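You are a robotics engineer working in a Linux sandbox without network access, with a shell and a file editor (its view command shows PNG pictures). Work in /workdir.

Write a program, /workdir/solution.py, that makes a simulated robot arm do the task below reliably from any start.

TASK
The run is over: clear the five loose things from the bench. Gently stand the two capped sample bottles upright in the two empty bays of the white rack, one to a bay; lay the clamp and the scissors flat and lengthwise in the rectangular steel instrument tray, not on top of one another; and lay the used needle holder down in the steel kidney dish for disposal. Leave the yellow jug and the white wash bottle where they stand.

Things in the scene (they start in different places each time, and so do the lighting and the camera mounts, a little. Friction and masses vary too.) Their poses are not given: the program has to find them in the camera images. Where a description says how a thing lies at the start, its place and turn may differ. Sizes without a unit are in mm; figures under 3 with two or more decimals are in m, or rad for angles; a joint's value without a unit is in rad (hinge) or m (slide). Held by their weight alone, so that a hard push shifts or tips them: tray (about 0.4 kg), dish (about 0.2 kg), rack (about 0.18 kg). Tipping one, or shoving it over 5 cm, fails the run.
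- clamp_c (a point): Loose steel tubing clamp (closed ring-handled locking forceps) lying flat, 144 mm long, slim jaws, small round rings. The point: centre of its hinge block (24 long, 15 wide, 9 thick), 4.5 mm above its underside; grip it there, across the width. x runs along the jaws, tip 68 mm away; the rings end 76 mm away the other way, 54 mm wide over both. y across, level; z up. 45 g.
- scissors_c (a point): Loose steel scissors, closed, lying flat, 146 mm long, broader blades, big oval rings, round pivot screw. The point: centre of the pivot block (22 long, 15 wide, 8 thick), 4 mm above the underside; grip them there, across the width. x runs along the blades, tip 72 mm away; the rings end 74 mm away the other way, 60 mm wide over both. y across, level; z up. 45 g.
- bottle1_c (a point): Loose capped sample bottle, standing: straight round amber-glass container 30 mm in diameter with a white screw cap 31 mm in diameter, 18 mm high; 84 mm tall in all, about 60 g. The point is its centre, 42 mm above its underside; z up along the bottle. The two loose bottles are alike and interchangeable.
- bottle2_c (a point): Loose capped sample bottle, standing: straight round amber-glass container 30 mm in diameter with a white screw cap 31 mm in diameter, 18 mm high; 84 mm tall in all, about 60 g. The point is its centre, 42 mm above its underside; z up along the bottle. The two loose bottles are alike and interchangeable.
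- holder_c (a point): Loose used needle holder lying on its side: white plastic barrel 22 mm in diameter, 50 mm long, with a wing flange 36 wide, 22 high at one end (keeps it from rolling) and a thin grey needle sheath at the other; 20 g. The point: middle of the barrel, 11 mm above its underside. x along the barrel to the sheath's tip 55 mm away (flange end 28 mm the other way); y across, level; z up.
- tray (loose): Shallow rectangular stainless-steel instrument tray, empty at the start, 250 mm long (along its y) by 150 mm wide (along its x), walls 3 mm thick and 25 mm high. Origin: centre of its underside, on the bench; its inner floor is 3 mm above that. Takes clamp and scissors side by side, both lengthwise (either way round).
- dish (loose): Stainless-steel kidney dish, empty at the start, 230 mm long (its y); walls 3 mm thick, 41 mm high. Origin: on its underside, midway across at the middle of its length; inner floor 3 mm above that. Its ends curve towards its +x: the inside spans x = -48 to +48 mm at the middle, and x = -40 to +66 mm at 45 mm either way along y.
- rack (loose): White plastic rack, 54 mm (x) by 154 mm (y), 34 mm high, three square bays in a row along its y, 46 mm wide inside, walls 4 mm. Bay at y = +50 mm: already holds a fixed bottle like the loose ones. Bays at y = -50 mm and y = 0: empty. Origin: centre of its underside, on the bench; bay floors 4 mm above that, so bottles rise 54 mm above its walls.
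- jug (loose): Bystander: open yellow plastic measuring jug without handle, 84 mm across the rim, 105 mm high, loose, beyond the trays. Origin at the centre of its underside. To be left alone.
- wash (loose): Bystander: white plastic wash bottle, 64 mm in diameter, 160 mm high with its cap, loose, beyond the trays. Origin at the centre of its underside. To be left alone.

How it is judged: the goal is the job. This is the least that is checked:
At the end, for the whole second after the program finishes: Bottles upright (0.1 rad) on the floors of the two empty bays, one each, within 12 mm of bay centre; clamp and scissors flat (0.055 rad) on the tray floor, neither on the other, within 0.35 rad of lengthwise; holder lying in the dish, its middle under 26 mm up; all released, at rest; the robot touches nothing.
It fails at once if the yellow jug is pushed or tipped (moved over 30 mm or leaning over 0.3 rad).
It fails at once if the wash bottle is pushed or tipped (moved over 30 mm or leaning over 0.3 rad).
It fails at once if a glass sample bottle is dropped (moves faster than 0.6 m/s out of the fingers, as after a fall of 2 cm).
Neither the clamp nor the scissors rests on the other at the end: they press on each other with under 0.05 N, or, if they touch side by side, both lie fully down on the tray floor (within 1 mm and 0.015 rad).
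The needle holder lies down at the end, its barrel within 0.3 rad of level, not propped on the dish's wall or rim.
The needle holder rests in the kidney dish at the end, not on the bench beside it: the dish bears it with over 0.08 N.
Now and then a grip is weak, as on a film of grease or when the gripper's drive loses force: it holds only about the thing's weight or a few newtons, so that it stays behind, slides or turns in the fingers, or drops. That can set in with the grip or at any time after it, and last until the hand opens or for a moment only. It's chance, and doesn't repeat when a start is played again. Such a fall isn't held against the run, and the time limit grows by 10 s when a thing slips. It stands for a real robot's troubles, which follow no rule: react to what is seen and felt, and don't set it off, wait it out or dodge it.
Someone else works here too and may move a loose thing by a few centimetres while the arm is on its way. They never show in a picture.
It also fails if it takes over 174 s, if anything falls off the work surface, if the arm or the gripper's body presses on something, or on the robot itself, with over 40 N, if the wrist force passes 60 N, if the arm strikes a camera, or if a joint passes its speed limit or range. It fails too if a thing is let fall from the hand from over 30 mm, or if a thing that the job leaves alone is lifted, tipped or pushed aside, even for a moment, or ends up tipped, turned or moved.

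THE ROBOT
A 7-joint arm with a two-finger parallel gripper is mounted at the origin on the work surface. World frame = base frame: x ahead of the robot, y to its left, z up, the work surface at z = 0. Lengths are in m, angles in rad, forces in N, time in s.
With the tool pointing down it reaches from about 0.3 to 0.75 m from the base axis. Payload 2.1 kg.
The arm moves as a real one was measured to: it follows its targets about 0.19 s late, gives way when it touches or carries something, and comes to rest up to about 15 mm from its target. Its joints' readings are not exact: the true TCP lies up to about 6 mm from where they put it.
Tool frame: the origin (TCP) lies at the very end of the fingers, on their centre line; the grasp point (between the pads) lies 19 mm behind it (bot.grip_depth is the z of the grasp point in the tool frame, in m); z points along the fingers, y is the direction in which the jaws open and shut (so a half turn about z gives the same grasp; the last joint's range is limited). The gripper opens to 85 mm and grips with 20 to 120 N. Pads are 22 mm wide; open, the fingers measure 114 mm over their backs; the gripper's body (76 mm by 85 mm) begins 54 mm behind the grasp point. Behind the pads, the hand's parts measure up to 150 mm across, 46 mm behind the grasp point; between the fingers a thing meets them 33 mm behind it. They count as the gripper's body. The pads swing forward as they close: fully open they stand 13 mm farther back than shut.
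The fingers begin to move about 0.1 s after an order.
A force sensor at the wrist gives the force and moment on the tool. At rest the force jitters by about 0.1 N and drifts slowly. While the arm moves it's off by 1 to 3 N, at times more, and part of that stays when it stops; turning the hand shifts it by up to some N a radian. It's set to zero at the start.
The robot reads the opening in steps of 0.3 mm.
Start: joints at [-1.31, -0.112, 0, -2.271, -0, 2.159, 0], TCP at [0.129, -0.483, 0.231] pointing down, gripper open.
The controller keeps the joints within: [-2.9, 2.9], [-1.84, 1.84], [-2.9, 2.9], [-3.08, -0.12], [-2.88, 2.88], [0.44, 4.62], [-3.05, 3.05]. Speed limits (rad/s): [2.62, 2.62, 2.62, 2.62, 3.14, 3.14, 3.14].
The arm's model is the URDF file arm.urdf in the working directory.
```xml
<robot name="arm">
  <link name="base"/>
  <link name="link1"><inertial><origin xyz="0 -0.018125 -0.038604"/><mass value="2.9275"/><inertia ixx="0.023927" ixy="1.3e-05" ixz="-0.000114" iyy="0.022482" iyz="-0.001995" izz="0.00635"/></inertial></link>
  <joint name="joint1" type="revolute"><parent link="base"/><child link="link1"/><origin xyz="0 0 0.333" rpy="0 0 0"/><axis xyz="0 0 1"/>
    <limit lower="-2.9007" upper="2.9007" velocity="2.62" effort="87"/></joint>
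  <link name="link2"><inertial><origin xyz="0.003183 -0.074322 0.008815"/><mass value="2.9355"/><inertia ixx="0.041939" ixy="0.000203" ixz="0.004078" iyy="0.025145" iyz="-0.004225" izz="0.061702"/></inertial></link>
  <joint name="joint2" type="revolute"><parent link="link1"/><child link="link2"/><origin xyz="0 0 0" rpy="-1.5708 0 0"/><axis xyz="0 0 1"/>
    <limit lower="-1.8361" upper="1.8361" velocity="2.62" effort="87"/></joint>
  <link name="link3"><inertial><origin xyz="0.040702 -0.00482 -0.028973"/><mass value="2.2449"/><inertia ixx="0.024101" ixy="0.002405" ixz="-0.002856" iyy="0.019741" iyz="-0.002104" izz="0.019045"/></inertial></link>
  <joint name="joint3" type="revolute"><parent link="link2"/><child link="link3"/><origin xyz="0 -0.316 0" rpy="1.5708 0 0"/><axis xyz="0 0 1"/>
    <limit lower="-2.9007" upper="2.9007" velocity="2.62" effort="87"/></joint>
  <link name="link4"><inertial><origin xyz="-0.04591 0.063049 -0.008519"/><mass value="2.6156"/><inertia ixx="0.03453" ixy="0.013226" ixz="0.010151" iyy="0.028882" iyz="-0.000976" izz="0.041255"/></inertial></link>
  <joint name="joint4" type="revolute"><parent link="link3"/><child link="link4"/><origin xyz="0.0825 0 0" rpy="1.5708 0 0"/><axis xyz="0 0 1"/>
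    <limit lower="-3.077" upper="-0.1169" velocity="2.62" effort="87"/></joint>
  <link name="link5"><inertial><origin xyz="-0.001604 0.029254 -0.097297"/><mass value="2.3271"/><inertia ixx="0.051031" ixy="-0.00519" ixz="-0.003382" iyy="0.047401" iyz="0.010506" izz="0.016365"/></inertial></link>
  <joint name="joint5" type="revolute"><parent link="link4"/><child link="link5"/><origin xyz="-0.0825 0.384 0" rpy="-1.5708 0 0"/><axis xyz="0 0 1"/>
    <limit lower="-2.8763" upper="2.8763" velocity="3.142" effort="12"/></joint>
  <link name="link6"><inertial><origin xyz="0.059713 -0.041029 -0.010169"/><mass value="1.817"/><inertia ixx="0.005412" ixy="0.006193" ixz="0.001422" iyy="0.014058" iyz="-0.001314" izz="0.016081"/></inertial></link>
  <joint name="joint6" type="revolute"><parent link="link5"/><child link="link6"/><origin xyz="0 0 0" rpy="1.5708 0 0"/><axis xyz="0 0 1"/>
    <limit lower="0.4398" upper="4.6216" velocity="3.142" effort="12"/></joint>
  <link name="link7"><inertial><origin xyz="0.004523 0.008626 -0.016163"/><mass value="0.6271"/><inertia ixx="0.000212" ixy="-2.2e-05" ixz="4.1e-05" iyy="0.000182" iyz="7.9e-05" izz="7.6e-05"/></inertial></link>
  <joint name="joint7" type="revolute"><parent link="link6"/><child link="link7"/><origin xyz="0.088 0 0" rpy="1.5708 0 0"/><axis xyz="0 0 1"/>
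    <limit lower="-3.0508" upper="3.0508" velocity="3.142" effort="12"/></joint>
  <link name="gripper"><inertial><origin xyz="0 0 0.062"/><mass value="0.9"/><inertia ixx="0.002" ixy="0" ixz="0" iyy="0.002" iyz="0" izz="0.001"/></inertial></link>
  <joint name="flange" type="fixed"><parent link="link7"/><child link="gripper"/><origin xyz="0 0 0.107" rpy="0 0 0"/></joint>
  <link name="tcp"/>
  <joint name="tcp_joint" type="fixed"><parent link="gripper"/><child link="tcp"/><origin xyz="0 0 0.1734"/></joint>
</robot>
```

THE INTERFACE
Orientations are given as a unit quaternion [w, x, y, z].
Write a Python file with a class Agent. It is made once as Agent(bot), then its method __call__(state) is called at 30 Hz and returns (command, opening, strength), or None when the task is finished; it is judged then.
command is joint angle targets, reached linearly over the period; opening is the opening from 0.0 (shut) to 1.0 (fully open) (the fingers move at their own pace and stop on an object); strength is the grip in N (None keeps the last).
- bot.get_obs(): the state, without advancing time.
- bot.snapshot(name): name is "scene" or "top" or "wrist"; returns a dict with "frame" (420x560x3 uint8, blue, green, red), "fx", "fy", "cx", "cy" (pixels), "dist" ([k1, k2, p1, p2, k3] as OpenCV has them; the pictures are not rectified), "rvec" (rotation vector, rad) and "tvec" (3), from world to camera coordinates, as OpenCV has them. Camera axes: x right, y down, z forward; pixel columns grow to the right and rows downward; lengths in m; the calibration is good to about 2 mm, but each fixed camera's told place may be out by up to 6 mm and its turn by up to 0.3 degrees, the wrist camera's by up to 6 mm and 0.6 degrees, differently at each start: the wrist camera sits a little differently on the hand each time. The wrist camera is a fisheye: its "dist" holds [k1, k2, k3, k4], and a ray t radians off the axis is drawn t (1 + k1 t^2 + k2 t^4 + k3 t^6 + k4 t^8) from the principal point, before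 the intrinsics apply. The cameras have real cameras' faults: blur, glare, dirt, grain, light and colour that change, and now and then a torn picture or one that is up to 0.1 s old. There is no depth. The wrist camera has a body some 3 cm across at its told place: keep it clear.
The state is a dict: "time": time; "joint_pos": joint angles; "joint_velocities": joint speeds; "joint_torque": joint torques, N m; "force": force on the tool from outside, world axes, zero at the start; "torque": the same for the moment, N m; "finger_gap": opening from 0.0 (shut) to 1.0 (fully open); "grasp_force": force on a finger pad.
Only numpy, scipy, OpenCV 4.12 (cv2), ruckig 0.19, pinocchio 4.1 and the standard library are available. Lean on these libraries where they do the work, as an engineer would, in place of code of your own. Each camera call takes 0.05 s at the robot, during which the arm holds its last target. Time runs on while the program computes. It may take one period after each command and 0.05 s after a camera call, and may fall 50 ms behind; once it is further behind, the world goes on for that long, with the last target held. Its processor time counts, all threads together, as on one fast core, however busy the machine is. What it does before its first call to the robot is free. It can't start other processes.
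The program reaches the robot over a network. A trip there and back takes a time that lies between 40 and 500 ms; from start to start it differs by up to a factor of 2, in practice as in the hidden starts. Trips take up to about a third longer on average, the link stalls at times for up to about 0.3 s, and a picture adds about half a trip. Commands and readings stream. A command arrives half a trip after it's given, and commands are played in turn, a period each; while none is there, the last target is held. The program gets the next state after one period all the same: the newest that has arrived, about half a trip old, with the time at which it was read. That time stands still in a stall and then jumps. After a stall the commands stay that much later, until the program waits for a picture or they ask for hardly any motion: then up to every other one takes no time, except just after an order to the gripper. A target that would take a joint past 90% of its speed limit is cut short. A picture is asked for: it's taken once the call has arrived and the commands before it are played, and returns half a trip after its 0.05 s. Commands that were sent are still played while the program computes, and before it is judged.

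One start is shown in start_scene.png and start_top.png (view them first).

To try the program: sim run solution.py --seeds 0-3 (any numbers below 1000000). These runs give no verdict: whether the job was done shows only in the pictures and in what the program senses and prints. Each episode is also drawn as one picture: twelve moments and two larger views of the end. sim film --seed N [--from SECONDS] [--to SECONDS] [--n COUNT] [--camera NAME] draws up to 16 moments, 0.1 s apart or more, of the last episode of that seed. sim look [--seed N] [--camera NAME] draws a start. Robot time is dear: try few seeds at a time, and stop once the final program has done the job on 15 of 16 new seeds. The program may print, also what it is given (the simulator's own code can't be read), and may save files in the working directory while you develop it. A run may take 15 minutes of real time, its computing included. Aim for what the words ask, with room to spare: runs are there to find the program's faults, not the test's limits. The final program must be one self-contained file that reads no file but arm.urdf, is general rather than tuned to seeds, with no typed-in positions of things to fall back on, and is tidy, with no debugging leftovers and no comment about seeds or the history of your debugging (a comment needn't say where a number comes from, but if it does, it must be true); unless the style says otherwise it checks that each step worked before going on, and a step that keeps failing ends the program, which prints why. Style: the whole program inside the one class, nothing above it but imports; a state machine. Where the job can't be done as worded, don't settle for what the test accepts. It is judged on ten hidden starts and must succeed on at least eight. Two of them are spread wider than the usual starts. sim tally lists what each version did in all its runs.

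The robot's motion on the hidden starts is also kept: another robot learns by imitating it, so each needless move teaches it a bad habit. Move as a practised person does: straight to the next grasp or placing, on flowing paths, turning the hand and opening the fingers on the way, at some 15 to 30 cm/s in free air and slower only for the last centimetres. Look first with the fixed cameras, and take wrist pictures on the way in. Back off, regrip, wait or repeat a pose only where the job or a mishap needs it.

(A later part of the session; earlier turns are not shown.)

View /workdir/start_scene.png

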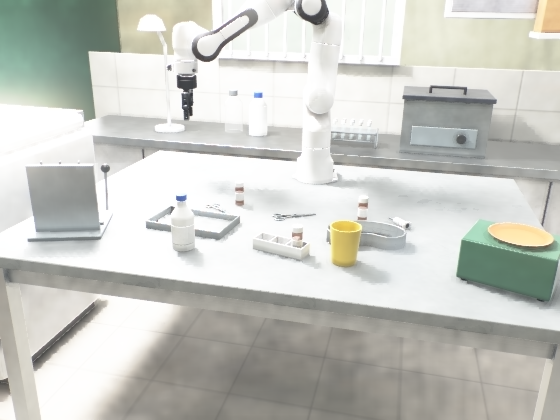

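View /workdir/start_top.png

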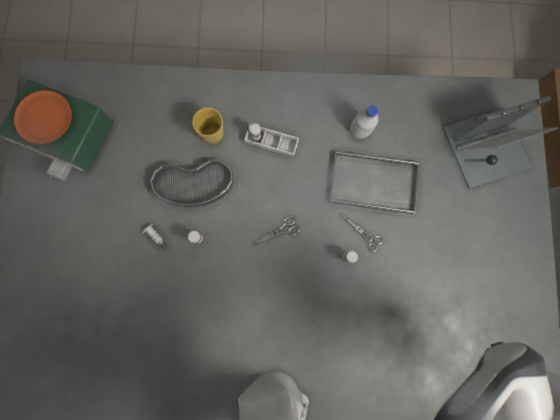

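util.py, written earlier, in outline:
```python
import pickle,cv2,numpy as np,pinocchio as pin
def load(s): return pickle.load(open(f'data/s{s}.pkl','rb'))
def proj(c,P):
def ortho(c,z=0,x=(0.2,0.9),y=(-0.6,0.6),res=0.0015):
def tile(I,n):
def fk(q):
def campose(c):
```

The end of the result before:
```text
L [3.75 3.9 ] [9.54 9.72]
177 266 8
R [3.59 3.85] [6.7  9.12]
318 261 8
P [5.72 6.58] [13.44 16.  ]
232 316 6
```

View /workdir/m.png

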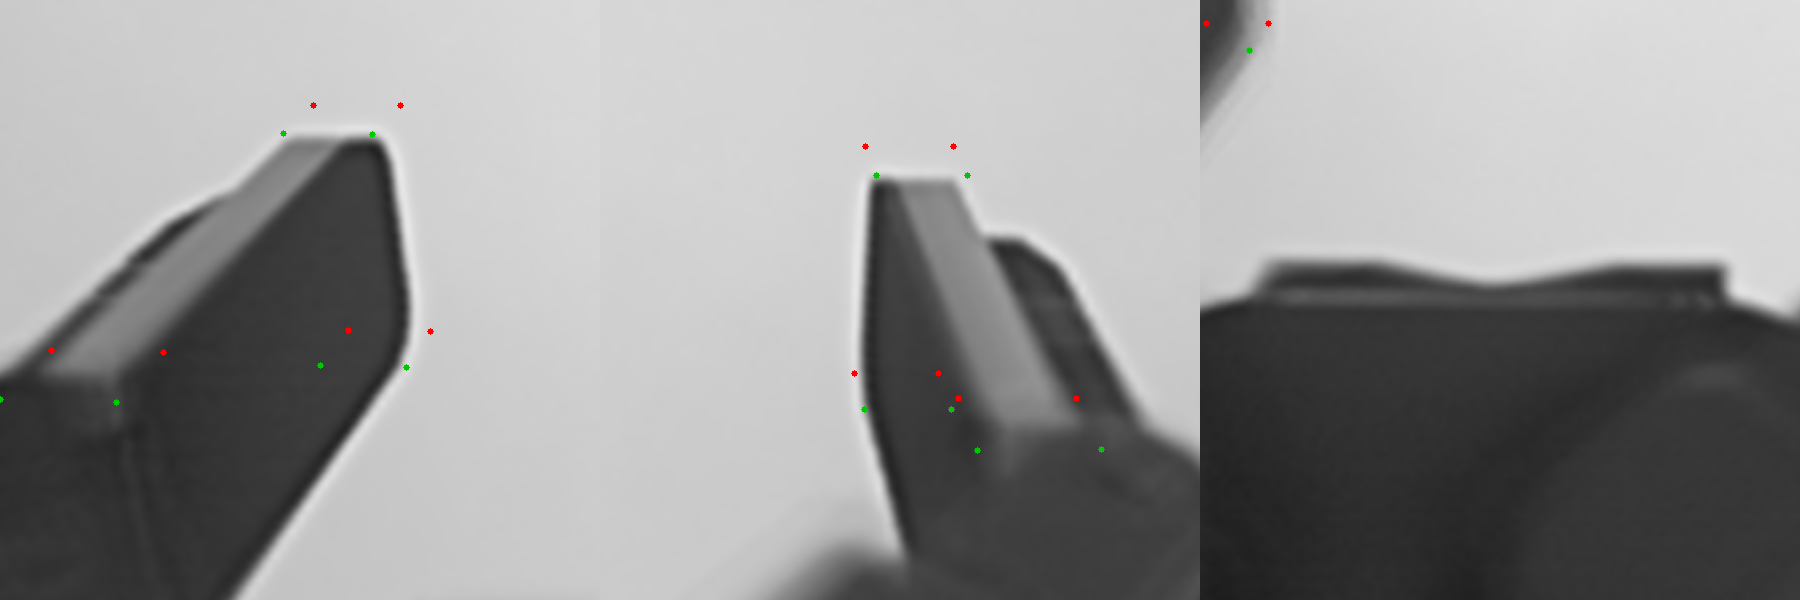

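```bash
cd /workdir; cat > vis.py <<'E'
import cv2
import numpy as np
from scipy.optimize import least_squares


class Vis:
    BENCH = (0.17, 0.87, -0.64, 0.64)     # searched part of the bench: x from, to, y from, to
    GRID = 0.002                          # cell of the coarse search

    def __init__(self):
        self.shapes = self.make_shapes()

    # ------------------------------------------------------------------ shapes

    @staticmethod
    def outline(corners, far, near=None, white=False, weight=1.0):
        """Edge samples of an anticlockwise polygon given in mm.

        A row is x, y, outward normal, the edge's height where its wall faces away from the camera and
        where it faces it (nan: hidden), and the weights for a white edge and for an edge of either sign.
        """
        a = np.asarray(corners, float)
        rows = []
        for p, d in zip(a, np.roll(a, -1, axis=0) - a):
            length = np.hypot(*d)
            count = max(1, round(length / 2.5))
            w = weight * length / count
            for u in (np.arange(count) + 0.5) / count:
                rows.append([*(p + u * d) / 1e3, d[1] / length, -d[0] / length, far / 1e3,
                             (far if near is None else near) / 1e3, w * white, w * (not white)])
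        return np.array(rows)

    def make_shapes(self):
        """Edge models of the things, each with the height of the plane it is searched in."""
        def box(x0, x1, y0, y1):
            return [(x0, y0), (x1, y0), (x1, y1), (x0, y1)]

        def oval(x, y, a, b):
            t = np.linspace(0, 2 * np.pi, 28, endpoint=False)
            return np.c_[x + a * np.cos(t), y + b * np.sin(t)]

        def mirrored(half):
            return half + [(x, -y) for x, y in half[::-1] if y]

        def instrument(body, shank, x, y, a, b):
            (x0, y0), (x1, y1) = shank
            parts = [edge(mirrored(body), 6, 4)]
            for s in (1, -1):
                parts += [edge([(x1, s * y1 - 2), (x0, s * y0 - 2), (x0, s * y0 + 2), (x1, s * y1 + 2)], 3),
                          edge(oval(x, s * y, a, b), 3), edge(oval(x, s * y, a - 4, b - 4), 3)]
            return 0.004, np.vstack(parts)

        edge, hidden = self.outline, np.nan
        kidney = [(49.5, 0), (52.5, 18), (61, 36), (72, 55), (72.5, 79), (57, 101), (34, 113.5), (9, 113),
                  (-12, 100), (-32, 74), (-45, 40), (-49.5, 0)]
        bays = [edge(box(-23, 23, y - 23, y + 23)[::-1], 34, white=True) for y in (-50, 0)]
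        shapes = {
            "clamp": instrument([(68, 3.2), (44, 3.2), (44, 5), (12, 5), (12, 7.5), (-12, 7.5)],
                                [(-12, 4), (-52, 11)], -63, 15, 12.5, 12),
            "scissors": instrument([(72, 2), (42, 4.5), (40, 6), (11, 6.5), (11, 7.5), (-11, 7.5)],
                                   [(-11, 4), (-40, 13)], -56, 16, 18, 13.5),
            "holder": (0.011, np.vstack([
                edge(mirrored([(31, 5), (25, 5), (25, 11), (-24, 11), (-24, 18), (-28, 18)]), 13, white=True),
                edge(box(32, 55, -3, 3), 11, weight=0.7)])),
            "bottle": (0.076, edge(oval(0, 0, 15.5, 15.5), 84, 66, white=True)),
            "tray": (0.025, np.vstack([edge(box(-75, 75, -125, 125), 25), edge(box(-72, 72, -122, 122), 25),
                                       edge(box(-75, 75, -125, 125), hidden, 0, weight=0.5),
                                       edge(box(-72, 72, -122, 122)[::-1], hidden, 3, weight=0.5)])),
            "dish": (0.041, edge(mirrored(kidney), 41)),
            "rack": (0.034, np.vstack([edge(box(-27, 27, -77, 77), 34, white=True), *bays,
                                       edge(box(-27, 27, -77, 77), hidden, 0, weight=0.5),
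                                       edge(oval(0, 50, 15.5, 15.5), 88, 70, white=True)])),
        }
        return shapes

    # ------------------------------------------------------------------ pictures

    @staticmethod
    def make_view(shot):
        """A snapshot with its camera matrix and its pose (camera to world) unpacked."""
        rot = cv2.Rodrigues(np.asarray(shot["rvec"], float))[0].T
        return {"frame": shot["frame"], "rot": rot, "eye": -rot @ np.asarray(shot["tvec"], float),
                "K": np.array([[shot["fx"], 0, shot["cx"]], [0, shot["fy"], shot["cy"]], [0, 0, 1.0]]),
                "dist": np.asarray(shot["dist"], float),
                "gray": cv2.cvtColor(shot["frame"], cv2.COLOR_BGR2GRAY).astype(np.float32),
                "clear": np.ones(shot["frame"].shape[:2], np.float32)}

    @staticmethod
    def project(view, points):
        local = ((np.asarray(points, float) - view["eye"]) @ view["rot"]).reshape(-1, 1, 3)
        lens = cv2.fisheye if len(view["dist"]) == 4 else cv2
        return lens.projectPoints(local, np.zeros(3), np.zeros(3), view["K"], view["dist"])[0].reshape(-1, 2)

    @staticmethod
    def rectify(view, images, z, area, cell):
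        """The images as seen on the level plane z; columns run along x, rows along y."""
        x0, x1, y0, y1 = area
        rays = view["rot"].T @ np.c_[[cell, 0, 0], [0, cell, 0], np.array([x0, y0, z]) - view["eye"]]
        size = (round((x1 - x0) / cell) + 1, round((y1 - y0) / cell) + 1)
        lens = cv2.fisheye if len(view["dist"]) == 4 else cv2
        maps = lens.initUndistortRectifyMap(view["K"], view["dist"], np.linalg.inv(rays), np.eye(3), size,
                                            cv2.CV_32FC1)
        return [cv2.remap(image, *maps, cv2.INTER_LINEAR) for image in images]

    def edge_field(self, view, z, area, cell, soft):
        """Edge directions on the plane z (signed x, y and sign-free x, y), and where the plane is in sight.

        An edge counts fully once it is `soft` times stronger than the grain of the picture.
        """
        gray, clear = self.rectify(view, [view["gray"], view["clear"]], z, area, cell)
        pixel = (view["eye"][2] - z) / view["K"][0, 0] / cell
        gray = cv2.GaussianBlur(gray, (0, 0), 0.6 * pixel)
        gx, gy = (cv2.Scharr(gray, -1, i, 1 - i, scale=pixel / 32) for i in (1, 0))
        clear = cv2.erode((clear > 0.99).astype(np.float32), np.ones((5, 5), np.uint8))
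        size = cv2.magnitude(gx, gy) + 1e-6
        grain = max(np.median(size[::3, ::3]), 0.6)
        gain = clear / np.sqrt(size ** 2 + (soft * grain) ** 2)
        return cv2.merge([gx * gain, gy * gain, (gx * gx - gy * gy) * gain / size,
                          2 * gx * gy * gain / size]), clear

    @staticmethod
    def edges_seen(shape, pose, eye, z, lift=0.0):
        """Where a thing's edges appear on the plane z from `eye`, and the field that is expected there."""
        c, s = np.cos(pose[2]), np.sin(pose[2])
        turn = np.array([[c, s], [-s, c]])
        xy, normal = shape[:, :2] @ turn + pose[:2] - eye[:2], shape[:, 2:4] @ turn
        height = np.where((xy * normal).sum(1) < 0, shape[:, 5], shape[:, 4]) + lift
        nx, ny = normal.T
        expected = np.c_[-normal * shape[:, 6:7], np.c_[nx * nx - ny * ny, 2 * nx * ny] * shape[:, 7:8]]
        seen = ~np.isnan(height)
        spots = eye[:2] + xy * ((eye[2] - z) / (eye[2] - height))[:, None]
        return spots[seen], expected[seen], shape[seen, 6:].sum(1)

    def refine(self, view, kind, pose, lift=0.0, reach=0.005):
        """The best fit (x, y, yaw) of a thing near `pose`, and its score (1: every edge is there)."""
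        z, shape = self.shapes[kind]
        z, eye, pose = z + lift, view["eye"], np.array(pose, float)
        radius = np.hypot(*shape[:, :2].T).max()
        cell = min(0.7 * (eye[2] - z) / view["K"][0, 0], self.GRID)
        spots = self.edges_seen(shape, pose, eye, z, lift)[0]
        low, high = spots.min(0) - 0.03, spots.max(0) + 0.03
        area = (low[0], high[0], low[1], high[1])
        field, clear = self.edge_field(view, z, area, cell, 8.0)
        steps = np.arange(-2, 3)
        shifts = np.stack(np.meshgrid(steps, steps), -1).reshape(-1, 1, 2)
        for step in reach / 2 * np.array([1, 0.5, 0.2]):
            smooth = cv2.GaussianBlur(field, (0, 0), max(0.5 * step / cell, 0.5))
            best = (-np.inf, pose)
            for turn in (steps * step / radius if kind != "bottle" else [0]):
                spots, expected, weights = self.edges_seen(shape, pose + [0, 0, turn], eye, z, lift)
                at = ((spots + shifts * step - low) / cell).astype(np.float32)
                in_sight = cv2.remap(clear, at, None, cv2.INTER_LINEAR) @ weights
                scores = (cv2.remap(smooth, at, None, cv2.INTER_LINEAR) * expected).sum((1, 2))
                scores /= np.maximum(in_sight, 0.6 * weights.sum())
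                i = scores.argmax()
                if scores[i] > best[0]:
                    best = (scores[i], pose + [*shifts[i, 0] * step, turn])
            score, pose = best
        return pose, score

    def search(self, view, kind, area, yaws, count=3, allowed=None):
        """Up to `count` refined matches (pose, score) of a thing with its centre in `area`, best first."""
        z, shape = self.shapes[kind]
        cell, eye = self.GRID, view["eye"]
        half = int(np.hypot(*shape[:, :2].T).max() / cell) + 6
        wide = np.array(area) + half * cell * np.array([-1, 1, -1, 1])
        field = cv2.GaussianBlur(self.edge_field(view, z, wide, cell, 3.0)[0], (0, 0), 0.7)
        used = [k for k in range(4) if shape[:, 6 + k // 2].any()]
        size = [cv2.getOptimalDFTSize(n) for n in field.shape[:2]]
        rows, cols = np.array(field.shape[:2]) - 2 * half
        padded = np.zeros((4, *size), np.float32)
        padded[:, :field.shape[0], :field.shape[1]] = field.transpose(2, 0, 1)
        spectra = {k: cv2.dft(padded[k]) for k in used}
        middle = np.array([area[0] + area[1], area[2] + area[3]]) / 2
        best, best_yaw = np.full((rows, cols), -1, np.float32), np.zeros((rows, cols))
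        for yaw in yaws:
            spots, expected, weights = self.edges_seen(shape, np.r_[middle, yaw], eye, z)
            col, row = np.clip(np.round((spots - middle) / cell).astype(int) + half, 0, 2 * half).T
            product = 0
            for k in used:
                stencil = np.zeros(size, np.float32)
                np.add.at(stencil, (row, col), expected[:, k] / weights.sum())
                product += cv2.mulSpectrums(spectra[k], cv2.dft(stencil, nonzeroRows=2 * half + 1), 0, conjB=True)
            score = cv2.idft(product, flags=cv2.DFT_SCALE | cv2.DFT_REAL_OUTPUT)[:rows, :cols]
            best_yaw[score > best] = yaw
            best = np.maximum(best, score)
        matches = []
        for _ in range(4 * count):
            row, col = np.unravel_index(best.argmax(), best.shape)
            pose = np.array([area[0] + col * cell, area[2] + row * cell, best_yaw[row, col]])
            cv2.circle(best, (int(col), int(row)), 10, -1, -1)
            if allowed is None or allowed(pose):
                matches.append(self.refine(view, kind, pose))
            if len(matches) == count:
                break
        return sorted(matches, key=lambda match: -match[1])
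E
cat > t1.py <<'E'
from util import *
from vis import *
import time
cv2.setNumThreads(1)
V=Vis(); R={}
full=np.arange(0,2*np.pi,2*np.pi/60)
Y=dict(tray=np.arange(-.6,.61,.05),dish=np.arange(-.6,.61,.06),rack=np.arange(-.6,.61,.075),bottle=[0],holder=full[::2],clamp=full,scissors=full)
I=[]
for s in range(28):
    d=load(s); v=V.make_view(d['top']); t=time.process_time(); line=f'{s:2d} '
    o=ortho(d['top'],res=.002)
    for k in Y:
        m=V.search(v,k,(.25,.8,-.55,.55),Y[k],count=5 if k=='bottle' else 3); R[s,k]=m
        line+=k[:4]+' '+' '.join(f'{x[1]:.2f}' for x in m)+' | '
        for p,_ in m[:3 if k=='bottle' else 1]:
            for x,y in V.edges_seen(V.shapes[k][1],p,v['eye'],0)[0]:
                cv2.circle(o,(int((.6-y)/.002+.5),int((.9-x)/.002+.5)),0,dict(clamp=(255,0,0),scissors=(0,160,0),holder=(255,0,255)).get(k,(0,0,255)))
    print(line,round(time.process_time()-t,2)); cv2.putText(o,str(s),(5,20),0,0.7,(0,0,255),2); I.append(o)
cv2.imwrite('m0.png',tile(I[:15],3));cv2.imwrite('m1.png',tile(I[15:],3)); pickle.dump(R,open('R.pkl','wb'))
E
python t1.py
```

View /workdir/m0.png

```text
 0 tray 0.60 0.60 0.57 | dish 0.64 0.50 0.46 | rack 0.58 0.37 0.37 | bott 0.92 0.88 0.78 0.43 0.28 | hold 0.74 0.36 0.32 | clam 0.32 0.28 0.26 | scis 0.40 0.30 0.23 |  2.97
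 1 tray 0.71 0.65 0.60 | dish 0.46 0.39 0.31 | rack 0.41 0.35 0.29 | bott 0.89 0.88 0.56 0.38 0.30 | hold 0.70 0.39 0.27 | clam 0.37 0.33 0.28 | scis 0.28 0.28 0.24 |  3.05
 2 tray 0.46 0.39 0.26 | dish 0.64 0.47 0.36 | rack 0.50 0.35 0.29 | bott 0.85 0.76 0.60 0.53 0.29 | hold 0.63 0.40 0.34 | clam 0.41 0.26 0.22 | scis 0.50 0.27 0.24 |  3.5
 3 tray 0.76 0.66 0.66 | dish 0.49 0.43 0.28 | rack 0.41 0.30 0.09 | bott 0.92 0.87 0.73 0.47 0.28 | hold 0.68 0.41 0.38 | clam 0.40 0.38 0.34 | scis 0.39 0.12 0.11 |  3.39
 4 tray 0.42 0.35 0.25 | dish 0.55 0.49 0.46 | rack 0.45 0.33 0.32 | bott 0.91 0.88 0.40 0.29 0.28 | hold 0.65 0.22 0.21 | clam 0.35 0.27 0.20 | scis 0.32 0.29 0.19 |  2.48
 5 tray 0.49 0.47 0.36 | dish 0.58 0.44 0.43 | rack 0.45 0.32 0.26 | bott 0.90 0.89 0.71 0.33 0.32 | hold 0.70 0.33 0.33 | clam 0.50 0.23 0.22 | scis 0.48 0.25 0.21 |  2.31
 6 tray 0.31 0.25 0.25 | dish 0.49 0.38 0.26 | rack 0.46 0.33 0.31 | bott 0.81 0.80 0.66 0.33 0.24 | hold 0.59 0.34 0.25 | clam 0.29 0.25 0.18 | scis 0.26 0.20 0.19 |  2.55
 7 tray 0.61 0.60 0.57 | dish 0.58 0.44 0.32 | rack 0.51 0.39 0.29 | bott 0.93 0.89 0.72 0.32 0.16 | hold 0.71 0.32 0.21 | clam 0.40 0.33 0.25 | scis 0.39 0.28 0.17 |  2.45
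 8 tray 0.54 0.54 0.52 | dish 0.64 0.50 0.48 | rack 0.50 0.33 0.30 | bott 0.83 0.80 0.69 0.45 0.41 | hold 0.59 0.44 0.18 | clam 0.41 0.36 0.30 | scis 0.43 0.33 0.21 |  2.69
 9 tray 0.40 0.32 0.24 | dish 0.66 0.55 0.45 | rack 0.39 0.28 0.24 | bott 0.56 0.50 0.33 0.32 0.21 | hold 0.50 0.24 0.23 | clam 0.33 0.32 0.26 | scis 0.31 0.31 0.24 |  2.44
10 tray 0.50 0.49 0.44 | dish 0.63 0.50 0.44 | rack 0.50 0.39 0.37 | bott 0.91 0.90 0.62 0.39 0.35 | hold 0.70 0.35 0.31 | clam 0.38 0.32 0.28 | scis 0.35 0.26 0.19 |  2.69
11 tray 0.46 0.42 0.32 | dish 0.43 0.38 0.27 | rack 0.29 0.25 0.25 | bott 0.72 0.63 0.58 0.21 0.18 | hold 0.60 0.20 0.16 | clam 0.20 0.19 0.16 | scis 0.22 0.18 0.17 |  2.51
12 tray 0.75 0.70 0.65 | dish 0.50 0.41 0.38 | rack 0.53 0.38 0.12 | bott 0.92 0.92 0.74 0.43 0.32 | hold 0.68 0.39 0.37 | clam 0.44 0.36 0.30 | scis 0.48 0.34 0.26 |  2.58
13 tray 0.42 0.33 0.22 | dish 0.71 0.53 0.51 | rack 0.49 0.34 0.28 | bott 0.84 0.79 0.62 0.36 0.34 | hold 0.61 0.30 0.24 | clam 0.44 0.41 0.27 | scis 0.50 0.37 0.21 |  2.85
14 tray 0.65 0.59 0.57 | dish 0.67 0.49 0.38 | rack 0.52 0.36 0.33 | bott 0.85 0.75 0.59 0.28 0.17 | hold 0.61 0.33 0.28 | clam 0.36 0.28 0.23 | scis 0.30 0.24 0.23 |  2.88
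15 tray 0.74 0.66 0.58 | dish 0.80 0.59 0.58 | rack 0.59 0.43 0.43 | bott 0.90 0.89 0.72 0.50 0.26 | hold 0.64 0.29 0.28 | clam 0.42 0.40 0.28 | scis 0.37 0.34 0.27 |  2.83
16 tray 0.57 0.53 0.31 | dish 0.46 0.34 0.33 | rack 0.45 0.26 0.22 | bott 0.81 0.76 0.65 0.44 0.39 | hold 0.58 0.35 0.32 | clam 0.40 0.35 0.32 | scis 0.49 0.25 0.23 |  2.92
17 tray 0.49 0.45 0.35 | dish 0.31 0.31 0.28 | rack 0.51 0.38 0.34 | bott 0.91 0.84 0.73 0.46 0.45 | hold 0.70 0.41 0.27 | clam 0.33 0.32 0.25 | scis 0.31 0.29 0.24 |  2.52
18 tray 0.63 0.50 0.27 | dish 0.32 0.30 0.26 | rack 0.34 0.28 0.23 | bott 0.71 0.71 0.51 0.43 0.24 | hold 0.69 0.21 0.18 | clam 0.37 0.35 0.35 | scis 0.36 0.34 0.33 |  2.64
19 tray 0.49 0.46 0.34 | dish 0.70 0.61 0.49 | rack 0.51 0.37 0.31 | bott 0.91 0.89 0.65 0.55 0.27 | hold 0.74 0.51 0.16 | clam 0.47 0.34 0.33 | scis 0.60 0.32 0.31 |  2.44
20 tray 0.53 0.45 0.39 | dish 0.64 0.54 0.39 | rack 0.47 0.34 0.29 | bott 0.78 0.78 0.56 0.38 0.27 | hold 0.58 0.25 0.20 | clam 0.42 0.32 0.29 | scis 0.44 0.29 0.22 |  2.62
21 tray 0.67 0.64 0.49 | dish 0.75 0.50 0.50 | rack 0.48 0.33 0.31 | bott 0.92 0.89 0.50 0.34 0.23 | hold 0.61 0.29 0.25 | clam 0.39 0.33 0.14 | scis 0.43 0.15 0.14 |  2.53
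22 tray 0.52 0.49 0.49 | dish 0.69 0.48 0.42 | rack 0.60 0.48 0.41 | bott 0.86 0.77 0.67 0.35 0.21 | hold 0.64 0.42 0.20 | clam 0.42 0.33 0.31 | scis 0.51 0.29 0.25 |  2.46
23 tray 0.63 0.56 0.43 | dish 0.62 0.43 0.42 | rack 0.41 0.25 0.25 | bott 0.92 0.91 0.49 0.49 0.20 | hold 0.70 0.50 0.18 | clam 0.42 0.38 0.32 | scis 0.45 0.42 0.29 |  2.55
24 tray 0.61 0.52 0.34 | dish 0.73 0.58 0.52 | rack 0.53 0.35 0.31 | bott 0.97 0.95 0.61 0.48 0.33 | hold 0.71 0.51 0.32 | clam 0.34 0.29 0.27 | scis 0.40 0.29 0.26 |  2.39
25 tray 0.70 0.66 0.54 | dish 0.42 0.34 0.28 | rack 0.56 0.37 0.35 | bott 0.88 0.87 0.55 0.26 0.26 | hold 0.59 0.38 0.26 | clam 0.42 0.35 0.33 | scis 0.32 0.32 0.24 |  2.36
26 tray 0.68 0.60 0.49 | dish 0.31 0.26 0.24 | rack 0.52 0.32 0.24 | bott 0.91 0.85 0.51 0.32 0.27 | hold 0.63 0.33 0.21 | clam 0.38 0.37 0.28 | scis 0.34 0.34 0.29 |  2.78
27 tray 0.64 0.58 0.51 | dish 0.70 0.52 0.39 | rack 0.52 0.36 0.26 | bott 0.91 0.91 0.42 0.19 0.17 | hold 0.70 0.33 0.20 | clam 0.36 0.32 0.20 | scis 0.37 0.34 0.19 |  2.56
```

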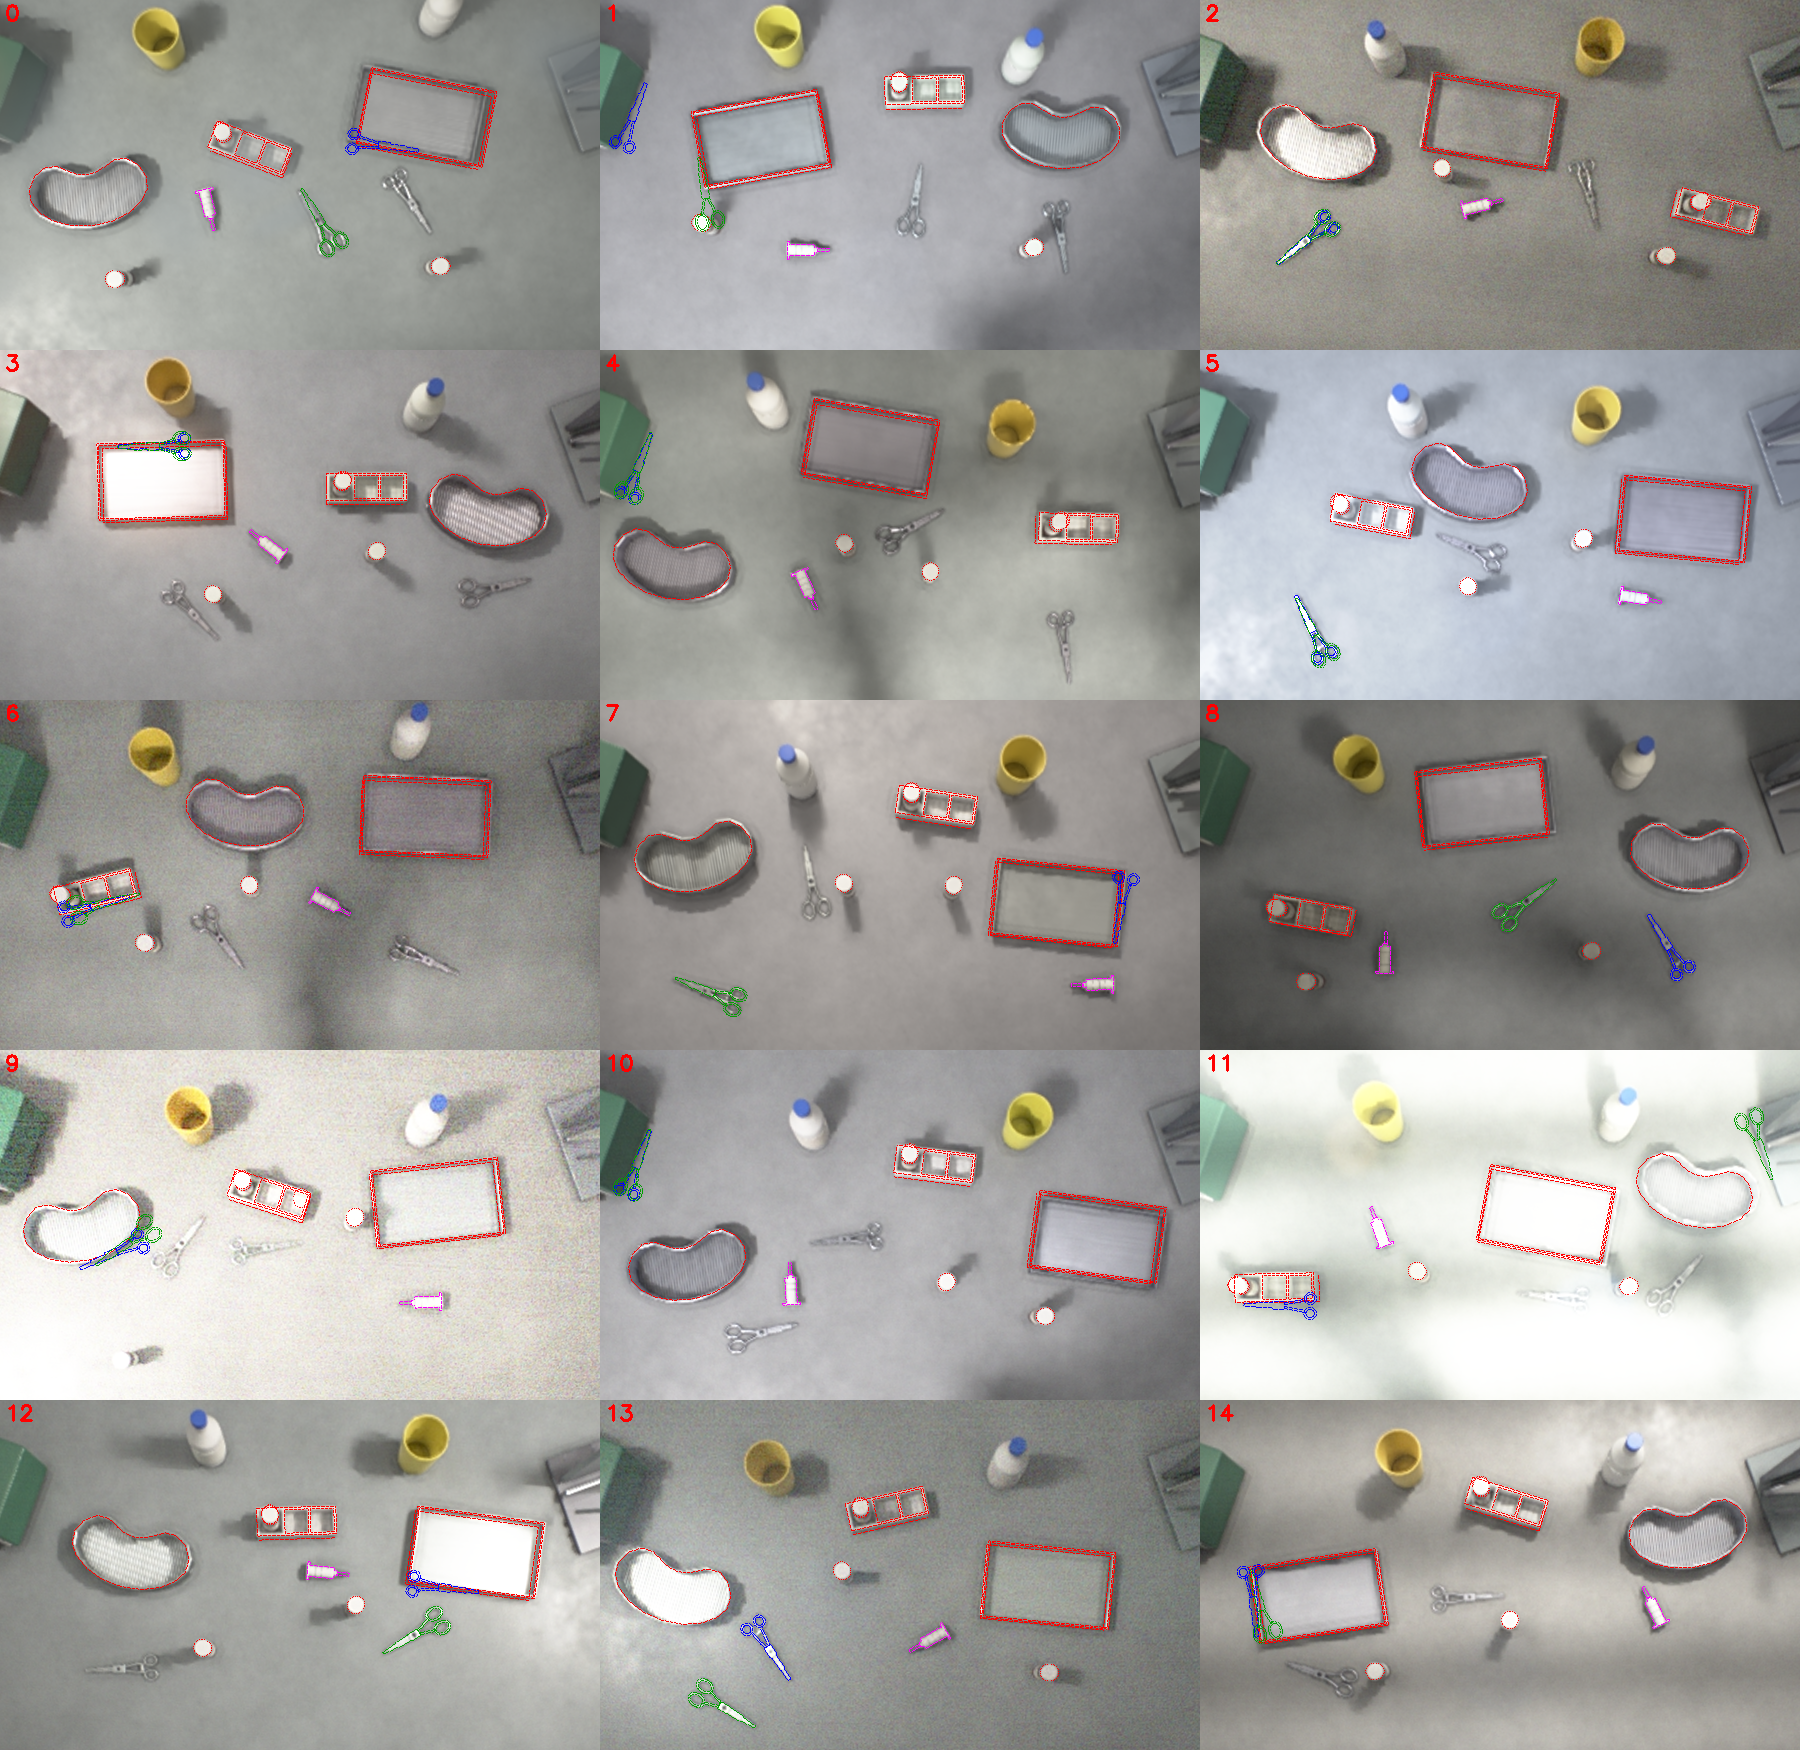

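```bash
cd /workdir; python - <<'E'
s=open('vis.py').read()
s=s.replace("parts = [edge(mirrored(body), 6, 4)]","parts = [edge(mirrored(body), 6, white=True)]")
s=s.replace("(x1, s * y1 + 2)], 3),","(x1, s * y1 + 2)], 4, white=True),")
s=s.replace("edge(oval(x, s * y, a, b), 3), edge(oval(x, s * y, a - 4, b - 4), 3)]","edge(oval(x, s * y, a, b), 4, white=True), edge(oval(x, s * y, a - 4, b - 4)[::-1], 4, white=True)]")
s=s.replace("edge(box(-75, 75, -125, 125), 25), edge(box(-72, 72, -122, 122), 25)","edge(box(-75, 75, -125, 125), 25,white=True), edge(box(-72, 72, -122, 122)[::-1], 25,white=True)")
s=s.replace('''edge(mirrored(kidney), 41)),''','''np.vstack([rim + [.0015,0,0,0,0,0,0,0]*rim[:,2:3]+[0,.0015,0,0,0,0,0,0]*rim[:,3:4], (rim - [.0015,0,0,0,0,0,0,0]*rim[:,2:3]-[0,.0015,0,0,0,0,0,0]*rim[:,3:4])*[1,1,-1,-1,1,1,1,1],edge(mirrored(kidney), hidden,0,weight=.5),edge(mirrored(kidney)[::-1], hidden,3,weight=.5)])),''')
s=s.replace("        bays =","        rim=edge(mirrored(kidney),41,white=True)\n        bays =")
open('vis.py','w').write(s)
E
python t1.py
```

View /workdir/m0.png

```text
 0 tray 0.44 0.39 0.32 | dish 0.39 0.26 0.23 | rack 0.58 0.37 0.37 | bott 0.92 0.88 0.78 0.43 0.28 | hold 0.74 0.36 0.32 | clam 0.52 0.40 0.20 | scis 0.50 0.36 0.18 |  2.65
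 1 tray 0.48 0.39 0.38 | dish 0.33 0.19 0.15 | rack 0.41 0.35 0.29 | bott 0.89 0.88 0.56 0.38 0.30 | hold 0.70 0.39 0.27 | clam 0.22 0.20 0.12 | scis 0.19 0.17 0.11 |  2.7
 2 tray 0.25 0.23 0.12 | dish 0.31 0.18 0.13 | rack 0.50 0.35 0.29 | bott 0.85 0.76 0.60 0.53 0.29 | hold 0.63 0.40 0.34 | clam 0.45 0.33 0.21 | scis 0.61 0.25 0.17 |  2.49
 3 tray 0.35 0.24 0.21 | dish 0.19 0.10 0.10 | rack 0.41 0.30 0.09 | bott 0.92 0.87 0.73 0.47 0.28 | hold 0.68 0.41 0.38 | clam 0.07 0.07 0.07 | scis 0.07 0.06 0.06 |  3.24
 4 tray 0.28 0.28 0.25 | dish 0.28 0.14 0.11 | rack 0.45 0.33 0.32 | bott 0.91 0.88 0.40 0.29 0.28 | hold 0.65 0.22 0.21 | clam 0.24 0.24 0.22 | scis 0.22 0.20 0.17 |  3.0
 5 tray 0.29 0.17 0.17 | dish 0.35 0.19 0.17 | rack 0.45 0.32 0.26 | bott 0.90 0.89 0.71 0.33 0.32 | hold 0.70 0.33 0.33 | clam 0.61 0.22 0.13 | scis 0.41 0.18 0.16 |  3.52
 6 tray 0.22 0.18 0.17 | dish 0.29 0.18 0.17 | rack 0.46 0.33 0.31 | bott 0.81 0.80 0.66 0.33 0.24 | hold 0.59 0.34 0.25 | clam 0.34 0.25 0.24 | scis 0.23 0.20 0.20 |  3.62
 7 tray 0.27 0.26 0.12 | dish 0.30 0.17 0.12 | rack 0.51 0.39 0.29 | bott 0.93 0.89 0.72 0.32 0.16 | hold 0.71 0.32 0.21 | clam 0.44 0.28 0.17 | scis 0.22 0.15 0.13 |  3.15
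 8 tray 0.37 0.32 0.29 | dish 0.42 0.28 0.24 | rack 0.50 0.33 0.30 | bott 0.83 0.80 0.69 0.45 0.41 | hold 0.59 0.44 0.18 | clam 0.50 0.39 0.21 | scis 0.56 0.30 0.25 |  2.99
 9 tray 0.23 0.15 0.14 | dish 0.33 0.21 0.15 | rack 0.39 0.28 0.24 | bott 0.56 0.50 0.33 0.32 0.21 | hold 0.50 0.24 0.23 | clam 0.18 0.18 0.11 | scis 0.33 0.14 0.13 |  3.07
10 tray 0.24 0.20 0.18 | dish 0.40 0.25 0.24 | rack 0.50 0.39 0.37 | bott 0.91 0.90 0.62 0.39 0.35 | hold 0.70 0.35 0.31 | clam 0.31 0.19 0.18 | scis 0.44 0.23 0.21 |  3.15
11 tray 0.37 0.27 0.26 | dish 0.26 0.15 0.15 | rack 0.29 0.25 0.25 | bott 0.72 0.63 0.58 0.21 0.18 | hold 0.60 0.20 0.16 | clam 0.33 0.25 0.17 | scis 0.34 0.13 0.12 |  2.53
12 tray 0.40 0.24 0.22 | dish 0.27 0.12 0.11 | rack 0.53 0.38 0.12 | bott 0.92 0.92 0.74 0.43 0.32 | hold 0.68 0.39 0.37 | clam 0.42 0.22 0.08 | scis 0.62 0.30 0.06 |  3.31
13 tray 0.28 0.19 0.18 | dish 0.31 0.16 0.16 | rack 0.49 0.34 0.28 | bott 0.84 0.79 0.62 0.36 0.34 | hold 0.61 0.30 0.24 | clam 0.53 0.41 0.18 | scis 0.58 0.34 0.26 |  3.4
14 tray 0.35 0.25 0.22 | dish 0.29 0.20 0.14 | rack 0.52 0.36 0.33 | bott 0.85 0.75 0.59 0.28 0.17 | hold 0.61 0.33 0.28 | clam 0.26 0.22 0.20 | scis 0.26 0.23 0.17 |  3.35
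15 tray 0.42 0.27 0.24 | dish 0.37 0.17 0.16 | rack 0.59 0.43 0.43 | bott 0.90 0.89 0.72 0.50 0.26 | hold 0.64 0.29 0.28 | clam 0.52 0.43 0.18 | scis 0.54 0.32 0.17 |  2.76
16 tray 0.29 0.18 0.17 | dish 0.27 0.15 0.14 | rack 0.45 0.26 0.22 | bott 0.81 0.76 0.65 0.44 0.39 | hold 0.58 0.35 0.32 | clam 0.41 0.19 0.19 | scis 0.54 0.27 0.21 |  2.54
17 tray 0.21 0.15 0.14 | dish 0.21 0.12 0.09 | rack 0.51 0.38 0.34 | bott 0.91 0.84 0.73 0.46 0.45 | hold 0.70 0.41 0.27 | clam 0.37 0.21 0.20 | scis 0.20 0.17 0.10 |  2.66
18 tray 0.40 0.32 0.30 | dish 0.24 0.15 0.14 | rack 0.34 0.28 0.23 | bott 0.71 0.71 0.51 0.43 0.24 | hold 0.69 0.21 0.18 | clam 0.29 0.23 0.21 | scis 0.30 0.13 0.11 |  2.83
19 tray 0.41 0.25 0.25 | dish 0.30 0.20 0.15 | rack 0.51 0.37 0.31 | bott 0.91 0.89 0.65 0.55 0.27 | hold 0.74 0.51 0.16 | clam 0.51 0.50 0.17 | scis 0.69 0.29 0.17 |  3.05
20 tray 0.35 0.28 0.24 | dish 0.39 0.23 0.20 | rack 0.47 0.34 0.29 | bott 0.78 0.78 0.56 0.38 0.27 | hold 0.58 0.25 0.20 | clam 0.40 0.31 0.24 | scis 0.53 0.25 0.20 |  3.17
21 tray 0.39 0.27 0.18 | dish 0.33 0.17 0.15 | rack 0.48 0.33 0.31 | bott 0.92 0.89 0.50 0.34 0.23 | hold 0.61 0.29 0.25 | clam 0.32 0.23 0.15 | scis 0.34 0.13 0.12 |  2.95
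22 tray 0.32 0.24 0.20 | dish 0.36 0.20 0.15 | rack 0.60 0.48 0.41 | bott 0.86 0.77 0.67 0.35 0.21 | hold 0.64 0.42 0.20 | clam 0.54 0.47 0.32 | scis 0.64 0.31 0.22 |  2.99
23 tray 0.31 0.18 0.15 | dish 0.30 0.15 0.12 | rack 0.41 0.25 0.25 | bott 0.92 0.91 0.49 0.49 0.20 | hold 0.70 0.50 0.18 | clam 0.44 0.17 0.14 | scis 0.52 0.17 0.15 |  2.87
24 tray 0.36 0.21 0.20 | dish 0.32 0.20 0.10 | rack 0.53 0.35 0.31 | bott 0.97 0.95 0.61 0.48 0.33 | hold 0.71 0.51 0.32 | clam 0.48 0.38 0.21 | scis 0.57 0.25 0.18 |  3.41
25 tray 0.37 0.26 0.26 | dish 0.16 0.08 0.08 | rack 0.56 0.37 0.35 | bott 0.88 0.87 0.55 0.26 0.26 | hold 0.59 0.38 0.26 | clam 0.29 0.20 0.20 | scis 0.24 0.16 0.15 |  3.92
26 tray 0.35 0.34 0.31 | dish 0.22 0.13 0.13 | rack 0.52 0.32 0.24 | bott 0.91 0.85 0.51 0.32 0.27 | hold 0.63 0.33 0.21 | clam 0.39 0.20 0.19 | scis 0.20 0.19 0.16 |  3.43
27 tray 0.41 0.31 0.31 | dish 0.40 0.25 0.21 | rack 0.52 0.36 0.26 | bott 0.91 0.91 0.42 0.19 0.17 | hold 0.70 0.33 0.20 | clam 0.49 0.25 0.18 | scis 0.40 0.16 0.16 |  3.61
```

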